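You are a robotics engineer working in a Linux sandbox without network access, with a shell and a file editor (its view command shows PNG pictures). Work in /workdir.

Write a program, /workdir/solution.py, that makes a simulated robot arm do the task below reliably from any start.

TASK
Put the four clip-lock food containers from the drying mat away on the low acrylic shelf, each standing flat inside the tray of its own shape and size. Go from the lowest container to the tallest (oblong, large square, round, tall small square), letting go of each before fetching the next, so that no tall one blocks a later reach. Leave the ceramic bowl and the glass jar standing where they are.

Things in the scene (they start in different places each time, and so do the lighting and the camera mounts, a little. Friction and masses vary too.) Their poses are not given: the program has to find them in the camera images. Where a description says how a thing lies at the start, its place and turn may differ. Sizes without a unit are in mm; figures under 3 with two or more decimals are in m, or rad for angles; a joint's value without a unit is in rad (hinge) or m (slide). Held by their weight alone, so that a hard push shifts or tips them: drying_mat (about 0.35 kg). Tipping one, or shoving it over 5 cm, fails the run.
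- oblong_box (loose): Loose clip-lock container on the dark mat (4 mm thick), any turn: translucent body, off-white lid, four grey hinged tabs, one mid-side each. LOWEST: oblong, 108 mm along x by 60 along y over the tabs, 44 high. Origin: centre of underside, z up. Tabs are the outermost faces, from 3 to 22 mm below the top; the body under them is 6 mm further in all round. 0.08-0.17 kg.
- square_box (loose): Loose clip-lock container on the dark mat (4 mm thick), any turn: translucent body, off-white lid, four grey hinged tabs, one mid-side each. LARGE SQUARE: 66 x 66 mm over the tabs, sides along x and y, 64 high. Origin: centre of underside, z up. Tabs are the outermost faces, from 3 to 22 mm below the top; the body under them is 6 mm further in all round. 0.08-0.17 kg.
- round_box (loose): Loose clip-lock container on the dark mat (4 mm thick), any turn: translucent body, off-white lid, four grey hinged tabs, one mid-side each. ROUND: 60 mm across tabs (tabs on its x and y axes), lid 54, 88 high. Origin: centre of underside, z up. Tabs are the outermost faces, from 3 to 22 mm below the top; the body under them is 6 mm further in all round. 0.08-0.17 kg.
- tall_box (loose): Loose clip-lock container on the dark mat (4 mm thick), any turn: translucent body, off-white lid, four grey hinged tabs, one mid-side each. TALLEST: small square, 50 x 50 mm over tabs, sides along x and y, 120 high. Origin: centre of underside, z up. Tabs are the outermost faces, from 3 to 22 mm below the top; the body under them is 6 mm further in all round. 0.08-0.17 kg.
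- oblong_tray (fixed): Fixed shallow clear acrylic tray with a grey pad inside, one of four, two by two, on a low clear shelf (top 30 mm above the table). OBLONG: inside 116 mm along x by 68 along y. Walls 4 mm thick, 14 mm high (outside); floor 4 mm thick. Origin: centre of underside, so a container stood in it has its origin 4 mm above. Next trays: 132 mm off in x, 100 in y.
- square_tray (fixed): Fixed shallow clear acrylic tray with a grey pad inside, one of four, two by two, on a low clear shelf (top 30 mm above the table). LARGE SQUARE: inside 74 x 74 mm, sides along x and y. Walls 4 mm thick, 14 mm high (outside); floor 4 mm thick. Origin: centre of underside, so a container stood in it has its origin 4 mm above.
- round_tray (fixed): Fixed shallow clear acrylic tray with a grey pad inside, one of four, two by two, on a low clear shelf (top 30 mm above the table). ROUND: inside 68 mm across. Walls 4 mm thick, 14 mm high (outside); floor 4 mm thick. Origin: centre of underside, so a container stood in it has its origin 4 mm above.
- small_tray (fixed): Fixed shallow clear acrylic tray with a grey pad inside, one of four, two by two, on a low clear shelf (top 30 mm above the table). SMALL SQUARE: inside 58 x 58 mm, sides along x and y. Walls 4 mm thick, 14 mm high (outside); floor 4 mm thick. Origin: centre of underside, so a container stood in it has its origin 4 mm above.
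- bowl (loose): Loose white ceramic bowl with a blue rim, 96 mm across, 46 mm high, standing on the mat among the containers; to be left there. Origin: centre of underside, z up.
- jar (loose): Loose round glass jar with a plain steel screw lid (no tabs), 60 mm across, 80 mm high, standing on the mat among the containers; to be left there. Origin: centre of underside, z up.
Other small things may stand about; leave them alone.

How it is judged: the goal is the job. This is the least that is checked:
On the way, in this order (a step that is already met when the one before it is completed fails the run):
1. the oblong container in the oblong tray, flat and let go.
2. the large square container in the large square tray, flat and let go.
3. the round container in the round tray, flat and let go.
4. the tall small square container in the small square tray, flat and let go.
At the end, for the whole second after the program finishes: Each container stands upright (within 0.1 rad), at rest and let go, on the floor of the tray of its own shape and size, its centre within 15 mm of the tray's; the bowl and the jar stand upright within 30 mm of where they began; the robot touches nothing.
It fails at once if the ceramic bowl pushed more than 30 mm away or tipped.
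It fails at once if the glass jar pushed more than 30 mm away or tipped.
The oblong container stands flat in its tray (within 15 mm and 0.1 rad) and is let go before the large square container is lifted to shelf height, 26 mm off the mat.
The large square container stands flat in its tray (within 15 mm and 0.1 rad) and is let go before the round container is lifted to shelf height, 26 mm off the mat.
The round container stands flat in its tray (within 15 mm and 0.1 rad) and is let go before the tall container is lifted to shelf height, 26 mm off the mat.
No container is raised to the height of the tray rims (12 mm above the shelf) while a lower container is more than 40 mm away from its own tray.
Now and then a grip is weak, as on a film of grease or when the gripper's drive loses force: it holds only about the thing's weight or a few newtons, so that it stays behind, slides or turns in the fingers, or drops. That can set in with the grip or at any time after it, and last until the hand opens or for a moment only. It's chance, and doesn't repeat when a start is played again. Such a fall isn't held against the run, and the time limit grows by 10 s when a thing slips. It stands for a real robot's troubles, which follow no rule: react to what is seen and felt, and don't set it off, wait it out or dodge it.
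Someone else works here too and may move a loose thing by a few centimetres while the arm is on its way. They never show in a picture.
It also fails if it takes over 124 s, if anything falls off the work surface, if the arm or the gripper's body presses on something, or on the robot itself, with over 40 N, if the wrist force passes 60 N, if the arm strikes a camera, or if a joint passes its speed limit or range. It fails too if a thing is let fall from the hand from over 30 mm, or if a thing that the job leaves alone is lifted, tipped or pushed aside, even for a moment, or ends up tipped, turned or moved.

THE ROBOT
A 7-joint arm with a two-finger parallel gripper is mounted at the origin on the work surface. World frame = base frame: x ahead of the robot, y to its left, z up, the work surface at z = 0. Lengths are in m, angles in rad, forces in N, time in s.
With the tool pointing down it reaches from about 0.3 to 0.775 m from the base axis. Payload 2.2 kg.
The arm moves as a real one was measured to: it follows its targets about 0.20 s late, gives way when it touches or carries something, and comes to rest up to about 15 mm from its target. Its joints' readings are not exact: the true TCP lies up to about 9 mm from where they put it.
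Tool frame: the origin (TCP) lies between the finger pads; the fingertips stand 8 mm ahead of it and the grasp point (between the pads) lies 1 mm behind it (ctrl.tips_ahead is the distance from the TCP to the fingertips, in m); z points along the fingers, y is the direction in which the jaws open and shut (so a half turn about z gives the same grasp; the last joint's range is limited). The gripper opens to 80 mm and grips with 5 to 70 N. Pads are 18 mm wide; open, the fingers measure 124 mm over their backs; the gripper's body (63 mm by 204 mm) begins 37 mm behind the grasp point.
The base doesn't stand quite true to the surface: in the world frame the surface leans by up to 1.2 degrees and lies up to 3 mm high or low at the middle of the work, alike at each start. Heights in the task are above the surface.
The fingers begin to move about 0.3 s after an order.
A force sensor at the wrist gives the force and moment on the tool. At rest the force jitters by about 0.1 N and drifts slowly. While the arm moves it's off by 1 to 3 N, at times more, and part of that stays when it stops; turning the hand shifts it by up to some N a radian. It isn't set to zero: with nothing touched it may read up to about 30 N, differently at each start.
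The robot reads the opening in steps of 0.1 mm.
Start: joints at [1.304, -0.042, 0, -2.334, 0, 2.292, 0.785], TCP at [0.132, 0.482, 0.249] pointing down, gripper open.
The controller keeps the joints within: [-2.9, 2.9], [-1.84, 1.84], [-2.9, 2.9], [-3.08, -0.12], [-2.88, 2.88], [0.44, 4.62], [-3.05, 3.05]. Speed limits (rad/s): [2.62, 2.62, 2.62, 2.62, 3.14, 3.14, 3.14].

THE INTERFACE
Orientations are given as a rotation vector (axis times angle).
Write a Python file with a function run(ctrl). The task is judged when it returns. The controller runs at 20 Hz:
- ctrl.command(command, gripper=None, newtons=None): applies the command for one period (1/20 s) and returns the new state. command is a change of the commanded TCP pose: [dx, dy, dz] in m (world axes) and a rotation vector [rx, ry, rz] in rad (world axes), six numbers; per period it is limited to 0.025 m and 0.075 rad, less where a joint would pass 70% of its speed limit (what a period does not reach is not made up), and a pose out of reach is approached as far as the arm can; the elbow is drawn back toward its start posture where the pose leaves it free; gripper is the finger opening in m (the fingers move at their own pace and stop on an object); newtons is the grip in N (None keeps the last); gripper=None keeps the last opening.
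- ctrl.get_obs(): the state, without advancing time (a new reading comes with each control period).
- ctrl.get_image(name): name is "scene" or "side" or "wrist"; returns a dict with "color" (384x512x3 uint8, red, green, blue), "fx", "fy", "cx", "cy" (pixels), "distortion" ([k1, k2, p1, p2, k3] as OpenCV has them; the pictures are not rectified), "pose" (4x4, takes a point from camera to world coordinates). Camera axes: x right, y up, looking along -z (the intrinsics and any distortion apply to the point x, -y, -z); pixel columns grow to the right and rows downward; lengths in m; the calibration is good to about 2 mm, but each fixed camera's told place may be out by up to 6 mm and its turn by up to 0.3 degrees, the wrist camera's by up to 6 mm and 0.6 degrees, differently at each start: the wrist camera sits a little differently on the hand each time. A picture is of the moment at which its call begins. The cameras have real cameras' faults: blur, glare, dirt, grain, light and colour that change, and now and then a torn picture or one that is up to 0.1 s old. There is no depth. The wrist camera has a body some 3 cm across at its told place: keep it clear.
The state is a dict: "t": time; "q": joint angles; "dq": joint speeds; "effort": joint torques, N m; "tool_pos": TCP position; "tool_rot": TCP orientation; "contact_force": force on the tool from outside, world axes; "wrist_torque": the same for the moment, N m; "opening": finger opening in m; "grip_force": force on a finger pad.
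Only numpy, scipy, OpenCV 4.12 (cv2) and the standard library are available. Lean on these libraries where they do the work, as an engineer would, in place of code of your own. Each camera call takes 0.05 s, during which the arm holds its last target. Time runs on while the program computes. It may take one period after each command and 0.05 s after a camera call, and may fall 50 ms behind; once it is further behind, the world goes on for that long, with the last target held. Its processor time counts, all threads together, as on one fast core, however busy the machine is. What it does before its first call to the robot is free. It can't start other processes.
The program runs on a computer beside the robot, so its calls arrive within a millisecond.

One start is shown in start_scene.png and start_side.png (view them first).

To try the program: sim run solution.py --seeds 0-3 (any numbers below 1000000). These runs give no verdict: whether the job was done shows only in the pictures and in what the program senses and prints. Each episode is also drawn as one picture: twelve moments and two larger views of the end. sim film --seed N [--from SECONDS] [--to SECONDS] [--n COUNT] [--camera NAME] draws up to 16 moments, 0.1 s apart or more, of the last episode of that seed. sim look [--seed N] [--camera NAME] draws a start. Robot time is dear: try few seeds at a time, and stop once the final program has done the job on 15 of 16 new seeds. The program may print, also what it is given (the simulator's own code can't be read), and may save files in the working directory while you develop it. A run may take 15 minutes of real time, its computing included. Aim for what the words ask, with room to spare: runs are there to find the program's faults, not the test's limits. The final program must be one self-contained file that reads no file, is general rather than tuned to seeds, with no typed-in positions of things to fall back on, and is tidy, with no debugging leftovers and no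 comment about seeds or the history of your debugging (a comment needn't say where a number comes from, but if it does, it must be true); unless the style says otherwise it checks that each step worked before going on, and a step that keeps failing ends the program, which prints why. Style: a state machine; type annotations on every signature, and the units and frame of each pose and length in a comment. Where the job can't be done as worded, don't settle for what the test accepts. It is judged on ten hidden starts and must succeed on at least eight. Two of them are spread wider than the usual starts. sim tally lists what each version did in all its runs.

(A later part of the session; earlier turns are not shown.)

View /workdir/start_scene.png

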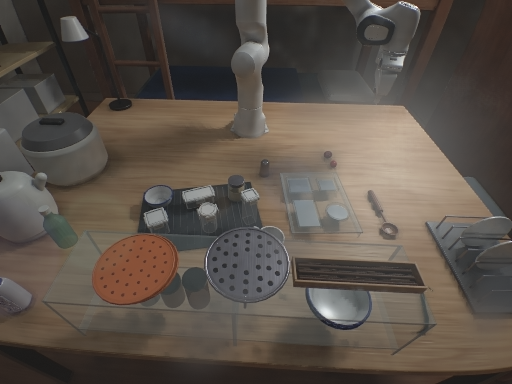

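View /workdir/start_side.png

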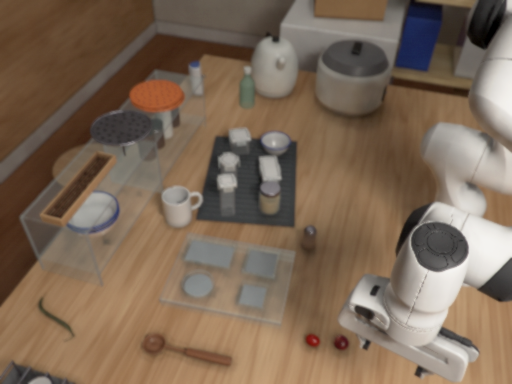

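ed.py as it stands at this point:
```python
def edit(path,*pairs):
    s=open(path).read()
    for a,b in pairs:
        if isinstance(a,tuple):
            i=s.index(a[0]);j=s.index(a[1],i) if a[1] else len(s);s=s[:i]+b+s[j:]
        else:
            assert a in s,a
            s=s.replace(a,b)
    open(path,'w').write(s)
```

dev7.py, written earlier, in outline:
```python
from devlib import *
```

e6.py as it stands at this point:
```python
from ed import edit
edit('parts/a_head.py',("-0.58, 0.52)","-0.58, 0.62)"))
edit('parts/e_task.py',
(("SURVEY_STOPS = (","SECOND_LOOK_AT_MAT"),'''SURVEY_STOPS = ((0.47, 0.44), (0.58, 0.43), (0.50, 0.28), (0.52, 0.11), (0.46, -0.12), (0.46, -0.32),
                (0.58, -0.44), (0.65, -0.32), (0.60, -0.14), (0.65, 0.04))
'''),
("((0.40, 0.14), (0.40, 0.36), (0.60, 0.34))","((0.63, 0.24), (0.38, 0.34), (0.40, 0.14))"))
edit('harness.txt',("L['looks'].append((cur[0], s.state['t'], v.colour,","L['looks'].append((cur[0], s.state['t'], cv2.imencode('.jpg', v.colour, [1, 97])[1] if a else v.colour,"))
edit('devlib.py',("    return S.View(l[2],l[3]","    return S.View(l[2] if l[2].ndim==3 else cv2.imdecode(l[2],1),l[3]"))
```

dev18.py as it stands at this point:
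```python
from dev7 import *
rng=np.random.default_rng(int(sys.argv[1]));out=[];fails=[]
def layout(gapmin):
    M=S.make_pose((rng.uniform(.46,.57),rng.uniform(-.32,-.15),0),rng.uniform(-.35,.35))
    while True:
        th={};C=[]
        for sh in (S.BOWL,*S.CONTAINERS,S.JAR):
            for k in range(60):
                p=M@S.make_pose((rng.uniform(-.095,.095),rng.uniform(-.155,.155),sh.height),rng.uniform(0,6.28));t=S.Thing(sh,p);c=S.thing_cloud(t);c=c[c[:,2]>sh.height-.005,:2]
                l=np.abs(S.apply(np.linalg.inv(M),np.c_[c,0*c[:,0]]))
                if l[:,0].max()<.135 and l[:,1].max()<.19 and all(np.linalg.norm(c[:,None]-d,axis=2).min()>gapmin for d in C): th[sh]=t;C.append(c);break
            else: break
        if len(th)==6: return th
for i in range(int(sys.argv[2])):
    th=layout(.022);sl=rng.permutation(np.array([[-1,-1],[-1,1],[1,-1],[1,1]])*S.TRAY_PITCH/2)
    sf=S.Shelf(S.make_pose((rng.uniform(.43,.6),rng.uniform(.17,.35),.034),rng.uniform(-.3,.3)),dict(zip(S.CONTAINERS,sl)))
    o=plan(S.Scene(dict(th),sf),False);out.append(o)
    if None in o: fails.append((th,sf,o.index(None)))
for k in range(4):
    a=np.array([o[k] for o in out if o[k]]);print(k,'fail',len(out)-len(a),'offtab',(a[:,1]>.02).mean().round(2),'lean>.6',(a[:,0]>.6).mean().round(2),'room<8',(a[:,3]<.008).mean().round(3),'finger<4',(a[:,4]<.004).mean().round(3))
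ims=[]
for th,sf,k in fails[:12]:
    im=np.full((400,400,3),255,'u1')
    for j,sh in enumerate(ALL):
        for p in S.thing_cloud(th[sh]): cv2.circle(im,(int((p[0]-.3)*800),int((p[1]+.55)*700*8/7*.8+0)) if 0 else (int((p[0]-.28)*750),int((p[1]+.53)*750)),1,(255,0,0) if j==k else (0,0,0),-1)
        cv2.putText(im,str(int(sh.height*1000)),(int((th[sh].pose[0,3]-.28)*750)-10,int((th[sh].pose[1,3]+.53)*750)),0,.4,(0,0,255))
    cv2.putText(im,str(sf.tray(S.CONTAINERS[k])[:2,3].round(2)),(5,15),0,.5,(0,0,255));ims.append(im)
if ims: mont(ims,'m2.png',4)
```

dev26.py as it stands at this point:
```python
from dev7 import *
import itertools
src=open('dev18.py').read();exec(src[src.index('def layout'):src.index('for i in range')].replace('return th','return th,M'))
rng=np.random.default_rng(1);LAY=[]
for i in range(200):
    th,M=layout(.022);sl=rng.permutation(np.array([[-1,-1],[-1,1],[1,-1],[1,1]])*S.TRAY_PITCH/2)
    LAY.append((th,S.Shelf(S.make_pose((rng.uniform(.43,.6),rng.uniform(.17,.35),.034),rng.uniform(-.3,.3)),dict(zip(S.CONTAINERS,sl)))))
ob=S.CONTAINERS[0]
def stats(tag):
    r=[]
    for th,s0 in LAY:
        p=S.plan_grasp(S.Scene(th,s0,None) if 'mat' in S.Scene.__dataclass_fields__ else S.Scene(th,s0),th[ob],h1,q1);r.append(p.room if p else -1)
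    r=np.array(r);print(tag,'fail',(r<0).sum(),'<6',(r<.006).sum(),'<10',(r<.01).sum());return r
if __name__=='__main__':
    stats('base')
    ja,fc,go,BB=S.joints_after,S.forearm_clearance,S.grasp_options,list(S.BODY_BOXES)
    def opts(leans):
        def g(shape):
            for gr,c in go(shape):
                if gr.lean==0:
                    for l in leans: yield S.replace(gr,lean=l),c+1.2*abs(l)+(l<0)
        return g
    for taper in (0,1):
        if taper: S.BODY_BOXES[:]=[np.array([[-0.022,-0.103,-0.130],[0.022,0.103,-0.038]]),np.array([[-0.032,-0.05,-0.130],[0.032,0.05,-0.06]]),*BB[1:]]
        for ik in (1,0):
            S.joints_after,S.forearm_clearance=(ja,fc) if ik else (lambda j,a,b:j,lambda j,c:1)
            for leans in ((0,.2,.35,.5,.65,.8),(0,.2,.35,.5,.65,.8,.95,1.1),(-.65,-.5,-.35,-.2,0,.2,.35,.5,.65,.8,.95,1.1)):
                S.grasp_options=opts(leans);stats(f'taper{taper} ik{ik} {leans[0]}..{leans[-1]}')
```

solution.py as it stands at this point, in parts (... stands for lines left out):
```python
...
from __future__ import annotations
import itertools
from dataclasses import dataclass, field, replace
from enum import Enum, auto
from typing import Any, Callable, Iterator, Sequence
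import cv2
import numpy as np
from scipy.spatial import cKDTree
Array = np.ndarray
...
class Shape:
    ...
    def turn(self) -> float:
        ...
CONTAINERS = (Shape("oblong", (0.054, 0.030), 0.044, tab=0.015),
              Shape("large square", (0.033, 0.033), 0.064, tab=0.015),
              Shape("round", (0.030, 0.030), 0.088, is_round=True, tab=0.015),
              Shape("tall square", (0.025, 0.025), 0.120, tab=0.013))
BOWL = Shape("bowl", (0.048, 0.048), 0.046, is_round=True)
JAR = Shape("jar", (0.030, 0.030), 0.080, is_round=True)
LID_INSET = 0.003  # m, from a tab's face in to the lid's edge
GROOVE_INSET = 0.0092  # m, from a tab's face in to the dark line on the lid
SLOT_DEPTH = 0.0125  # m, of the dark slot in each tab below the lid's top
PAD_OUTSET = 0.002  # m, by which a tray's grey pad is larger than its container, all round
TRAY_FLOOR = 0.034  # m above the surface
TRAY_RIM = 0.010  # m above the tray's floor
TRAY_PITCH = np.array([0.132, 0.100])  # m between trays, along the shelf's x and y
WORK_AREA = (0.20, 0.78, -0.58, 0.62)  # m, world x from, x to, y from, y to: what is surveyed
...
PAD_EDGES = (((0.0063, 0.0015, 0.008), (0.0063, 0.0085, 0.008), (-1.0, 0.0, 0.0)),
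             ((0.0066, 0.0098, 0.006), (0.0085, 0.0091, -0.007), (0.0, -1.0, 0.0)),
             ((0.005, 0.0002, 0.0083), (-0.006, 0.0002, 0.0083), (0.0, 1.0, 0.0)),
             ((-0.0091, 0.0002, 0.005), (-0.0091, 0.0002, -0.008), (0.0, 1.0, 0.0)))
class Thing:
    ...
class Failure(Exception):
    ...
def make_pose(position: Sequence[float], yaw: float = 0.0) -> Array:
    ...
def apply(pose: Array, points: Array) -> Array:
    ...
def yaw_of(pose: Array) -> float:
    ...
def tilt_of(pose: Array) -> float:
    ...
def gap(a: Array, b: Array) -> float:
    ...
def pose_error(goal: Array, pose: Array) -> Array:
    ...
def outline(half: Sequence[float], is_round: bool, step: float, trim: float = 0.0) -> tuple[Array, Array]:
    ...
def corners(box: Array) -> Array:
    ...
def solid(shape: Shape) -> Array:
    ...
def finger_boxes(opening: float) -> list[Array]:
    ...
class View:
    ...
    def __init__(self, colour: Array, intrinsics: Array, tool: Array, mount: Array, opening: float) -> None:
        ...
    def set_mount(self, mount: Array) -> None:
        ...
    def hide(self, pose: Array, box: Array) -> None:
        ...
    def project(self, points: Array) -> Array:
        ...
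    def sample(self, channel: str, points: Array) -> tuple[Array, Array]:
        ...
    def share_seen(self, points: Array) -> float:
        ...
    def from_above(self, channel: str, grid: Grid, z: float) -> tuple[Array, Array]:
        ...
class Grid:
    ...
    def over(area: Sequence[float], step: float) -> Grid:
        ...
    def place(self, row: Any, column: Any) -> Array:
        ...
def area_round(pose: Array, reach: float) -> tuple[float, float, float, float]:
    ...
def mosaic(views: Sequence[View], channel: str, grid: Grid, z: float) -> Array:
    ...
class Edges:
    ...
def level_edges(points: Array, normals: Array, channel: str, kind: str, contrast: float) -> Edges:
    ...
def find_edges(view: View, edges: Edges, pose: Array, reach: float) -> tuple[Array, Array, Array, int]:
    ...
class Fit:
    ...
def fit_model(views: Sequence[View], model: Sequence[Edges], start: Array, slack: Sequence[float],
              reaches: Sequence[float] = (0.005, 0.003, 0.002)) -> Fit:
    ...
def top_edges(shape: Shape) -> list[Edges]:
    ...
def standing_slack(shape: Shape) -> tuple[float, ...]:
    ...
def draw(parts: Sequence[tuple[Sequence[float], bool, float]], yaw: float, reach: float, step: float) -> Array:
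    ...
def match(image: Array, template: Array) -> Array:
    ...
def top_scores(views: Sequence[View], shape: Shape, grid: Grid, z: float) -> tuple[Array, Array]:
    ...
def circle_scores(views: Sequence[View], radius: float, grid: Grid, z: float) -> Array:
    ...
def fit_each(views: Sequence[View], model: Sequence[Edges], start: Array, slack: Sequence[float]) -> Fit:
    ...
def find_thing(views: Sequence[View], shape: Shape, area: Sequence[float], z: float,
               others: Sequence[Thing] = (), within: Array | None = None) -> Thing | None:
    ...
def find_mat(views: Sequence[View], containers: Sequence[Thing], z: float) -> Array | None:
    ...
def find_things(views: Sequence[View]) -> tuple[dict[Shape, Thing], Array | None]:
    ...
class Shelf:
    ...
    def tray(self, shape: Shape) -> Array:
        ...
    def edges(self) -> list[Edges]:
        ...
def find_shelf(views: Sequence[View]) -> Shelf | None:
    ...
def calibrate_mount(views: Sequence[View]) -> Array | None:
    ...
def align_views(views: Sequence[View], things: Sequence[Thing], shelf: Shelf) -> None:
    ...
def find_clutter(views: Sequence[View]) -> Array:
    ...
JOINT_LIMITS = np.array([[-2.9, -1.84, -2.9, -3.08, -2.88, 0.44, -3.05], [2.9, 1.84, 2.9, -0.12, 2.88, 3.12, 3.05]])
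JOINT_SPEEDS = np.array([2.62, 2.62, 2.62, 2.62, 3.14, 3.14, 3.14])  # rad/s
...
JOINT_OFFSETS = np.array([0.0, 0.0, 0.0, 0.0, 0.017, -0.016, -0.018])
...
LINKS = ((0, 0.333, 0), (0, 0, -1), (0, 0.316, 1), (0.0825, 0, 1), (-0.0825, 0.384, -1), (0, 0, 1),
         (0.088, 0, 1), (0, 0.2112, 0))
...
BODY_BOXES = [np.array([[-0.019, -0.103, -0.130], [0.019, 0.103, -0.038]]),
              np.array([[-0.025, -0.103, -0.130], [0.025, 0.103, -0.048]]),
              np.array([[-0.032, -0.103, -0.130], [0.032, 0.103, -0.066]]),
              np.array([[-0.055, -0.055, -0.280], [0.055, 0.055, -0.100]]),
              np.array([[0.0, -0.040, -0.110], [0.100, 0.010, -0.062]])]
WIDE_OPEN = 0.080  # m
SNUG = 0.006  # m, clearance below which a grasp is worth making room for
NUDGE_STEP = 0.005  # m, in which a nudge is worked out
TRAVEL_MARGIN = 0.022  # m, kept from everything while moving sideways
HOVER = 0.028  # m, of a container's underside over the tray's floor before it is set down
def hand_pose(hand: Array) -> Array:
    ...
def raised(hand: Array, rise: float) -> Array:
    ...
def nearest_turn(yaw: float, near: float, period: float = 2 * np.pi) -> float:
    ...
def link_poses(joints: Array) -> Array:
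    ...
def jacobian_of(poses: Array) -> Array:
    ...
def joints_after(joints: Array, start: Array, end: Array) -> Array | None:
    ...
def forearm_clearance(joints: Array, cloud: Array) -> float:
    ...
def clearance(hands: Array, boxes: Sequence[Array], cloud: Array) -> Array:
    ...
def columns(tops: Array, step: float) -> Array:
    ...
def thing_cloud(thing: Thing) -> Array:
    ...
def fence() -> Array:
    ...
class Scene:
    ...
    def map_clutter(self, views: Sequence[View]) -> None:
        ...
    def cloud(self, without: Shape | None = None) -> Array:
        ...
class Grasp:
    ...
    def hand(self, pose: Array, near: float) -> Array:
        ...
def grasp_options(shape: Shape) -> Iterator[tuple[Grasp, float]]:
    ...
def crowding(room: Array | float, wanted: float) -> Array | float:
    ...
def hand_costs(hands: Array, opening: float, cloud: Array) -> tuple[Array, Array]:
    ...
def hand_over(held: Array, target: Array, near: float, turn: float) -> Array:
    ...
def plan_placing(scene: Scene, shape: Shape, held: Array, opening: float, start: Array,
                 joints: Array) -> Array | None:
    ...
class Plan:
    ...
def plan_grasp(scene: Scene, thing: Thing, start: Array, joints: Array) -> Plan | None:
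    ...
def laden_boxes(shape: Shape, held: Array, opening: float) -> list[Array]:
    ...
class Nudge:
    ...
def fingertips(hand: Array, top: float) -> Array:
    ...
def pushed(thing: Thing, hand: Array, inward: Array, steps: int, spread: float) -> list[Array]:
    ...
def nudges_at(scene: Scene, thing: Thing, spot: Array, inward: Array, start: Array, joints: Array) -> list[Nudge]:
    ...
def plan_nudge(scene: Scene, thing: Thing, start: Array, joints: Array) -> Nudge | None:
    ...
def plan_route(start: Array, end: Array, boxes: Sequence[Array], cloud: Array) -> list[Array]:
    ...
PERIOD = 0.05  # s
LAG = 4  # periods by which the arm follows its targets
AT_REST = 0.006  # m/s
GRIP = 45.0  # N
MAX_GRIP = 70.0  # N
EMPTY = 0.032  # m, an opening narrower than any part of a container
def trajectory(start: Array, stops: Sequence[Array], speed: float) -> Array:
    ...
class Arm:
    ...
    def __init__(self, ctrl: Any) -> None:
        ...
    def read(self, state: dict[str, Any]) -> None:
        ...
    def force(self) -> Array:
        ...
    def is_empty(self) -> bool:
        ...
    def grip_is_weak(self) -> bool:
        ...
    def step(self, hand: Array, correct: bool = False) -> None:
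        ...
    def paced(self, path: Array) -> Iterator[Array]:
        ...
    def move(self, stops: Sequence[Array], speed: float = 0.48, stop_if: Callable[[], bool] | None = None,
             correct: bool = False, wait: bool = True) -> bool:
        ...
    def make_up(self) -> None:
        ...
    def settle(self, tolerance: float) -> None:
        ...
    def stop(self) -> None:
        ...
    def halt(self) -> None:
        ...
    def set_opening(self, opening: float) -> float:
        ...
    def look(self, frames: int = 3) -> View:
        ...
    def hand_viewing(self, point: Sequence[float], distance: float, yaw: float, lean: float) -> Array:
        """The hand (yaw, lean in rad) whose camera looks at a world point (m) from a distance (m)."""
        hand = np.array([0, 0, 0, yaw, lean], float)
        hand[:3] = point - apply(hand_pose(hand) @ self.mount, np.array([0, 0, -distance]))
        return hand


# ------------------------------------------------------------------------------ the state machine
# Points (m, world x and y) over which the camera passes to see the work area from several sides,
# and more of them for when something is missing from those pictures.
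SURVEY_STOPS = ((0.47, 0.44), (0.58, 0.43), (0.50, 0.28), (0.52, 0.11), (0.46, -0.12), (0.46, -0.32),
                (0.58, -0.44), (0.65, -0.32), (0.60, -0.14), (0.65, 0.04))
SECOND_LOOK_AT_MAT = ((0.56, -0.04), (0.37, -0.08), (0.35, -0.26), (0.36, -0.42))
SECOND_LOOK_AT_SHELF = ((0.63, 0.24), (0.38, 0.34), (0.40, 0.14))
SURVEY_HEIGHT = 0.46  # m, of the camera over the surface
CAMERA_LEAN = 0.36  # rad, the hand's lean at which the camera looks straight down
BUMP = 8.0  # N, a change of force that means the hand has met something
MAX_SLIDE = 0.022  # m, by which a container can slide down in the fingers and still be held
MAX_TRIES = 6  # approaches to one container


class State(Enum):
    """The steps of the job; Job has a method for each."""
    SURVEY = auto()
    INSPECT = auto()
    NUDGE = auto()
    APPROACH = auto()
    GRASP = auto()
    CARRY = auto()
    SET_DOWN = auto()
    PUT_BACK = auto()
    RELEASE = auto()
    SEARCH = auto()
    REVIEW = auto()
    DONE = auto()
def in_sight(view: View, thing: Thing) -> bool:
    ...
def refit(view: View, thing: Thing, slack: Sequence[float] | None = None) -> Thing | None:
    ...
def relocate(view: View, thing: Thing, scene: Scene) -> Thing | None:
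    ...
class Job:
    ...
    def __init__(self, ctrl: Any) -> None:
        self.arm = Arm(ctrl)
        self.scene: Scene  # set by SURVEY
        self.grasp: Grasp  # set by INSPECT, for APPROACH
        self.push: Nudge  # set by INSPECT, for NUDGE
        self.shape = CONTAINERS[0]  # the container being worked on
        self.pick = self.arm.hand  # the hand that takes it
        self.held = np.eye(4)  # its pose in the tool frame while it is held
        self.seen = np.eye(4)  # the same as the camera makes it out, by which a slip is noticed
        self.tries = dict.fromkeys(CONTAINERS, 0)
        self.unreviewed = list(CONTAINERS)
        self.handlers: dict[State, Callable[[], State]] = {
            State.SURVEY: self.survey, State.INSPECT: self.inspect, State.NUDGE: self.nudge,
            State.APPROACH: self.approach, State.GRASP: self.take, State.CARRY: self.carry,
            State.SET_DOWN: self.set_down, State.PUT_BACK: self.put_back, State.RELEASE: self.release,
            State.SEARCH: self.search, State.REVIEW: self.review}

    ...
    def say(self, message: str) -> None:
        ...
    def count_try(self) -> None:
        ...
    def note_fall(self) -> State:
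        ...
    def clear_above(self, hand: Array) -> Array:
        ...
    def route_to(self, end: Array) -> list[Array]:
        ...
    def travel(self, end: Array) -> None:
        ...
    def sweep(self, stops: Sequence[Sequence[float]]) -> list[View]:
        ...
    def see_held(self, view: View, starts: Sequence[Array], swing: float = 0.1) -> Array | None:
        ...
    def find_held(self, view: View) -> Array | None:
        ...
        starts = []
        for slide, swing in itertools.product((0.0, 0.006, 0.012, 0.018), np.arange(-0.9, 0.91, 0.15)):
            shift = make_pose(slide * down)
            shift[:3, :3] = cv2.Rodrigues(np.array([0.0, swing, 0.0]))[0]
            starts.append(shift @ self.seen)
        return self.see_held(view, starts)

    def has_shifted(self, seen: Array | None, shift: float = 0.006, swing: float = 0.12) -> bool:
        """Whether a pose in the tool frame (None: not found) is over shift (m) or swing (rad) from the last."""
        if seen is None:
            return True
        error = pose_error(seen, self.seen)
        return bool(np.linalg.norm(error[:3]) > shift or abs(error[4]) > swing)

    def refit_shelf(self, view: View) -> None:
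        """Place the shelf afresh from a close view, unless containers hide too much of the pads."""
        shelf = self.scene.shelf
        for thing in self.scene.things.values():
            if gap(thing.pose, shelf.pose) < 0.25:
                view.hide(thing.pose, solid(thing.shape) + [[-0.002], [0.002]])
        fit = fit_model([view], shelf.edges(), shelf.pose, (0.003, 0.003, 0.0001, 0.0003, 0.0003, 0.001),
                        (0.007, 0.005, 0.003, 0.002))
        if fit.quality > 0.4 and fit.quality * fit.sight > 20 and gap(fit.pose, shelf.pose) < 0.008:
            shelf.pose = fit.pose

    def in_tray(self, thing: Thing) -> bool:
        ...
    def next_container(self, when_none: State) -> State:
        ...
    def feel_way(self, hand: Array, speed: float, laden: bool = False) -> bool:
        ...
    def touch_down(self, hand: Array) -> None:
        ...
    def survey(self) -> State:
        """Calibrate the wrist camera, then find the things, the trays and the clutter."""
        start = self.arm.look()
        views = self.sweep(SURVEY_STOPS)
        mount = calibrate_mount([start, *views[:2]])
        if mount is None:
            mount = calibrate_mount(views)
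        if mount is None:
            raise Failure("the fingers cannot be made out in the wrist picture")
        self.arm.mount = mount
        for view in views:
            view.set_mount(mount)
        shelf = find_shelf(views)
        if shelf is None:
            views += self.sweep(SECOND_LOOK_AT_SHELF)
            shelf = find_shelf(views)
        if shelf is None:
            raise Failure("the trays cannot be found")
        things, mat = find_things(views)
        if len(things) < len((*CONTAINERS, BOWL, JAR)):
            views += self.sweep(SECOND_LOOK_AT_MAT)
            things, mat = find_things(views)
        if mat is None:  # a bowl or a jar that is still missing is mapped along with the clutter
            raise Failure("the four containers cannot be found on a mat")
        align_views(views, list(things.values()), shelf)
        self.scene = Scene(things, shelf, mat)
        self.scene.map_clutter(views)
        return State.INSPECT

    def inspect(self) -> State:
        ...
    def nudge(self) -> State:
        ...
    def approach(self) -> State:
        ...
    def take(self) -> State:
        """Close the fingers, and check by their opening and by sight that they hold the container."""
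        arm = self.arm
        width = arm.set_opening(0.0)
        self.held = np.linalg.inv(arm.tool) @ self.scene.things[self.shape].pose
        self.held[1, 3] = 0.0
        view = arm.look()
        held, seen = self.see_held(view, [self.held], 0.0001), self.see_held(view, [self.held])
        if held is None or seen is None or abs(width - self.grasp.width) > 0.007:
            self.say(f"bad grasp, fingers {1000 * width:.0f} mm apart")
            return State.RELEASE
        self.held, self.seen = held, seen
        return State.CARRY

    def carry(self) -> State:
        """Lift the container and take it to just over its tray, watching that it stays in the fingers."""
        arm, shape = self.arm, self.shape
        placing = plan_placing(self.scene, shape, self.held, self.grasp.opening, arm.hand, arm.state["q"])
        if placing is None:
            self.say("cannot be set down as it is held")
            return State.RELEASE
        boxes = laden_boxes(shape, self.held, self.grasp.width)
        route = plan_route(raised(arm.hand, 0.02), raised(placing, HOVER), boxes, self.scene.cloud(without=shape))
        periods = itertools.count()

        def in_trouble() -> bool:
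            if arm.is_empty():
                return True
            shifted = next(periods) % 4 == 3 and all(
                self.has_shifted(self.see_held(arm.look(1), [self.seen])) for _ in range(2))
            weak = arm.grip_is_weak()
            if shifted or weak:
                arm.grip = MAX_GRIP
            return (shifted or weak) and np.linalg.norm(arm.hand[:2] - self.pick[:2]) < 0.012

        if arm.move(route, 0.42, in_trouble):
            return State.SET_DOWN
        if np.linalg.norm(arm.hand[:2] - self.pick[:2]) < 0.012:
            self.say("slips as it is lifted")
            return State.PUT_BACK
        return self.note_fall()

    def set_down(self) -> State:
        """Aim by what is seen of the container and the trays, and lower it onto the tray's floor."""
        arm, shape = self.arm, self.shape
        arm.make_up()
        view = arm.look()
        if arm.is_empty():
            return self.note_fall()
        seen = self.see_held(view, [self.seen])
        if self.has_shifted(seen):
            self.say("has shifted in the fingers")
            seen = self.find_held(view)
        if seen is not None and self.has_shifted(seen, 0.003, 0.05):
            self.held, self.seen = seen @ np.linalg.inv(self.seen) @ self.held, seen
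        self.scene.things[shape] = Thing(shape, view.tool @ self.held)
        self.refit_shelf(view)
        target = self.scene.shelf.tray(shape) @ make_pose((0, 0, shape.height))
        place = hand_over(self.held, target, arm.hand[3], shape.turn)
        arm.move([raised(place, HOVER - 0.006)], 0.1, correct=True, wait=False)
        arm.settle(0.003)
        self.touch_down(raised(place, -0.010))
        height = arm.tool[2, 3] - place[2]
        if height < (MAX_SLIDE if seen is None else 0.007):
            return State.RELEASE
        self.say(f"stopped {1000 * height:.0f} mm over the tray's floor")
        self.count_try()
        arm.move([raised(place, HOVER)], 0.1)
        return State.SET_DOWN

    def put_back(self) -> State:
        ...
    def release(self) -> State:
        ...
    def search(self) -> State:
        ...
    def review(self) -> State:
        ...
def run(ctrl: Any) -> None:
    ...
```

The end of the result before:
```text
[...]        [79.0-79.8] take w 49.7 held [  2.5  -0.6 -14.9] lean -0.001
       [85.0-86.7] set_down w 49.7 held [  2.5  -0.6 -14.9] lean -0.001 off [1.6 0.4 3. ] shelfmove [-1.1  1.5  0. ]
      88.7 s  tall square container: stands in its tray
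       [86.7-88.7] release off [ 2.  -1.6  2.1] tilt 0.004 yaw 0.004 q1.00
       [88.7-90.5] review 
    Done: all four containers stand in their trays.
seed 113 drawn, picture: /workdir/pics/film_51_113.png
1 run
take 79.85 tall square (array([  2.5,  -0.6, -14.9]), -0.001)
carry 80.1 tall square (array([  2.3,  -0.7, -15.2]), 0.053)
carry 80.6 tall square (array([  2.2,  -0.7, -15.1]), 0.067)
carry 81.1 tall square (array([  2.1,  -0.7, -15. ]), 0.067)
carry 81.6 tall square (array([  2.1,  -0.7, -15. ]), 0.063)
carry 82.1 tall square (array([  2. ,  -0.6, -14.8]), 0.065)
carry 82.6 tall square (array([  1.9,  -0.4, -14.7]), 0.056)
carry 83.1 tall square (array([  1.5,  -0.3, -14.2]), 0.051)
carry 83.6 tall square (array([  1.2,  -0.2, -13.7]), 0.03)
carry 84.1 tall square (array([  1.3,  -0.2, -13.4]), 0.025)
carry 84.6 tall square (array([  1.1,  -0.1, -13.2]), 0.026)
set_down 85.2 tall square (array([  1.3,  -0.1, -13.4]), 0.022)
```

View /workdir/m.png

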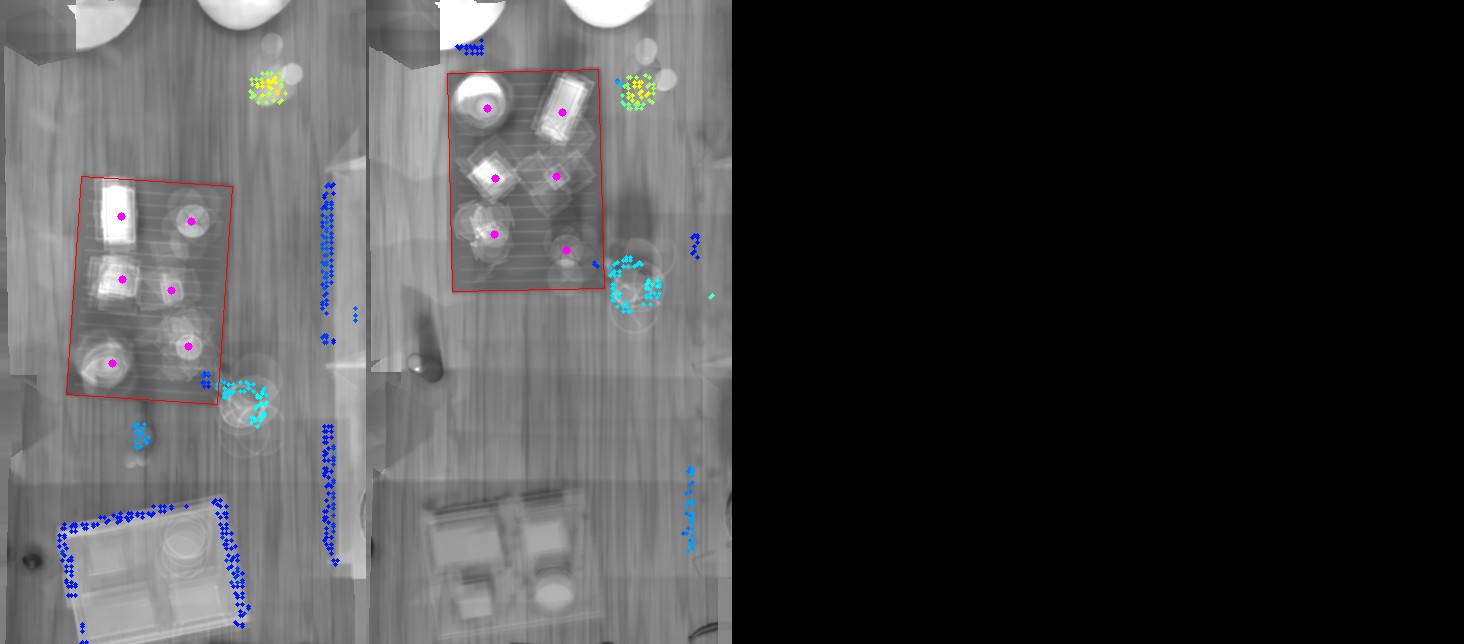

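```bash
cd /workdir && cat > e7.py <<'E'
from ed import edit
edit('parts/e_task.py',
(("SURVEY_STOPS = (","SECOND_LOOK_AT_MAT"),'''SURVEY_STOPS = ((0.47, 0.44), (0.58, 0.43), (0.50, 0.28), (0.52, 0.12), (0.41, 0.03), (0.44, -0.14),
                (0.44, -0.32), (0.58, -0.44), (0.65, -0.32), (0.60, -0.14), (0.65, 0.04))
'''),
('''MAX_TRIES = 6  # approaches to one container
''','''LEAST_LIFT = 0.09  # m, world z: a carried container clears small things even if the survey missed them
# Shifts (m, along and across the hand's heading) for the first try at a tray and those after meeting its rim.
SET_DOWN_SHIFTS = ((0.0, 0.0), (-0.008, 0.0), (0.008, 0.0), (0.0, 0.006), (0.0, -0.006), (0.0, 0.0))
MAX_TRIES = 6  # at one container
'''),
('''        self.unreviewed =''','''        self.misses = 0  # how often it has stopped short of the tray's floor in this grasp
        self.doubts = dict.fromkeys(CONTAINERS, 0)  # grasps given up on the camera's word alone
        self.unreviewed ='''),
(("    def has_shifted","    def refit_shelf"),'''    def has_shifted(self, seen: Array | None, shift: float = 0.006) -> bool:
        """Whether a pose in the tool frame (None: not found) is more than shift (m) from the last one seen."""
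        return seen is None or bool(np.linalg.norm(seen[:3, 3] - self.seen[:3, 3]) > shift)

    def heed_camera(self) -> bool:
        """Whether to give up a grasp that feels good but looks bad; glare can make every one look so."""
        self.doubts[self.shape] += 1
        return self.doubts[self.shape] <= 2

    def follow_slip(self, seen: Array) -> None:
        """Take over a new pose of the held container in the tool frame.

        Light and shade can feign a small swing, which would misplace the foot of a high container.
        """
        if self.shape is CONTAINERS[0] or abs(pose_error(seen, self.seen)[4]) > 0.15:
            self.held = seen @ np.linalg.inv(self.seen) @ self.held
        else:
            self.held = make_pose(seen[:3, 3] - self.seen[:3, 3]) @ self.held
        self.seen = seen

'''),
(("        if held is None or seen is None or abs","        return State.CARRY"),'''        if abs(width - self.grasp.width) > 0.007 or ((held is None or seen is None) and self.heed_camera()):
            self.say(f"bad grasp, fingers {1000 * width:.0f} mm apart")
            return State.RELEASE
        self.held = self.held if held is None else held
        self.seen, self.misses = self.held if seen is None else seen, 0
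'''),
("raised(arm.hand, 0.02), raised(placing, HOVER), boxes, self.scene.cloud(without=shape))","raised(arm.hand, LEAST_LIFT), raised(placing, HOVER), boxes,\n                           self.scene.cloud(without=shape))"),
(("        def in_trouble","        return self.note_fall()"),'''        def over_its_place() -> bool:
            return bool(np.linalg.norm(arm.hand[:2] - self.pick[:2]) < 0.012)

        def in_trouble() -> bool:
            if arm.is_empty():
                return True
            shifted = next(periods) % 4 == 3 and all(
                self.has_shifted(self.see_held(arm.look(1), [self.seen])) for _ in range(2))
            if not (shifted or arm.grip_is_weak()):
                return False
            arm.grip = MAX_GRIP
            return over_its_place() and (arm.grip_is_weak() or self.heed_camera())

        if arm.move(route, 0.42, in_trouble):
            return State.SET_DOWN
        if over_its_place():
            self.say("slips as it is lifted")
            return State.PUT_BACK
'''),
(("        if seen is not None and self.has_shifted(seen, 0.003","        arm.move([raised(place, HOVER - 0.006)]"),'''        if seen is not None and self.has_shifted(seen, 0.003):
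            self.follow_slip(seen)
        self.scene.things[shape] = Thing(shape, view.tool @ self.held)
        if self.misses == 0:
            self.refit_shelf(view)
        target = self.scene.shelf.tray(shape) @ make_pose((0, 0, shape.height))
        place = hand_over(self.held, target, arm.hand[3], shape.turn)
        place[:3] = apply(make_pose(place[:3], place[3]), np.array([*SET_DOWN_SHIFTS[self.misses], 0.0]))
'''),
(("        if height < (MAX_SLIDE","        arm.move([raised(place, HOVER)], 0.1)"),'''        last = self.misses == len(SET_DOWN_SHIFTS) - 1  # if it stops short everywhere, it has slid in the fingers
        if height < (MAX_SLIDE if last else 0.007):
            return State.RELEASE
        if last:
            raise Failure(f"the {shape.name} container does not go down into its tray")
        self.say(f"stopped {1000 * height:.0f} mm over the tray's floor")
        self.misses += 1
'''))
E
python3 e7.py; cat parts/*.py > solution.py; awk 'length>120' solution.py
cat > dev34.py <<'E'
from dev7 import *
src=open('dev18.py').read();exec(src[src.index('def layout'):src.index('for i in range')].replace('return th','return th,M').replace('(.46,.57)','(.38,.62)').replace('(-.32,-.15)','(-.38,-.1)').replace('(-.35,.35)','(-.7,.7)'))
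rng=np.random.default_rng(2);N=0;bad=[];n=0
for i in range(250):
    th,M=layout(.03);sl=rng.permutation(np.array([[-1,-1],[-1,1],[1,-1],[1,1]])*S.TRAY_PITCH/2)
    mat=S.apply(M,np.array([[-1,-1,0],[1,-1,0],[1,1,0],[-1,1,0]])*[.136,.195,0])[:,:2].astype('f4')
    sp=S.make_pose((rng.uniform(.38,.65),rng.uniform(.1,.43),.034),rng.uniform(-.45,.45))
    if mat[:,0].max()>.77 or mat[:,1].min()<-.58 or sp[1,3]-mat[:,1].max()<.15 or np.hypot(*sp[:2,3])>.7: continue
    sc=S.Scene(th,S.Shelf(sp,dict(zip(S.CONTAINERS,sl))),mat);N+=1
    for sh in S.CONTAINERS:
        p=S.plan_grasp(sc,th[sh],h1,q1)
        if p is None or p.room<S.SNUG:
            u=S.plan_nudge(sc,th[sh],h1,q1)
            if u: n+=1;p=True
        if p is None:
            pp=S.plan_placing;S.plan_placing=lambda *a:1;alt=S.plan_grasp(sc,th[sh],h1,q1);S.plan_placing=pp
            print(i,sh.name,'placing' if alt else 'grasp',th[sh].pose[:2,3],sc.shelf.tray(sh)[:2,3],round(S.yaw_of(sp),2), alt and alt.hand[3:])
        th[sh]=S.Thing(sh,sc.shelf.tray(sh)@S.make_pose((0,0,sh.height)))
print(N,n)
E
python3 dev34.py
```

```text
[ 0.4811 -0.0868 -0.403  -2.22   -0.0997  2.4972  0.9277]
94 oblong grasp [ 0.4102 -0.1262] [0.5837 0.2592] -0.1 None
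128 oblong grasp [ 0.6786 -0.3372] [0.4631 0.2921] -0.27 None
203 oblong grasp [ 0.4962 -0.198 ] [0.3801 0.2573] -0.02 None
219 oblong grasp [ 0.7101 -0.2188] [0.3352 0.3768] 0.25 None
139 26
```

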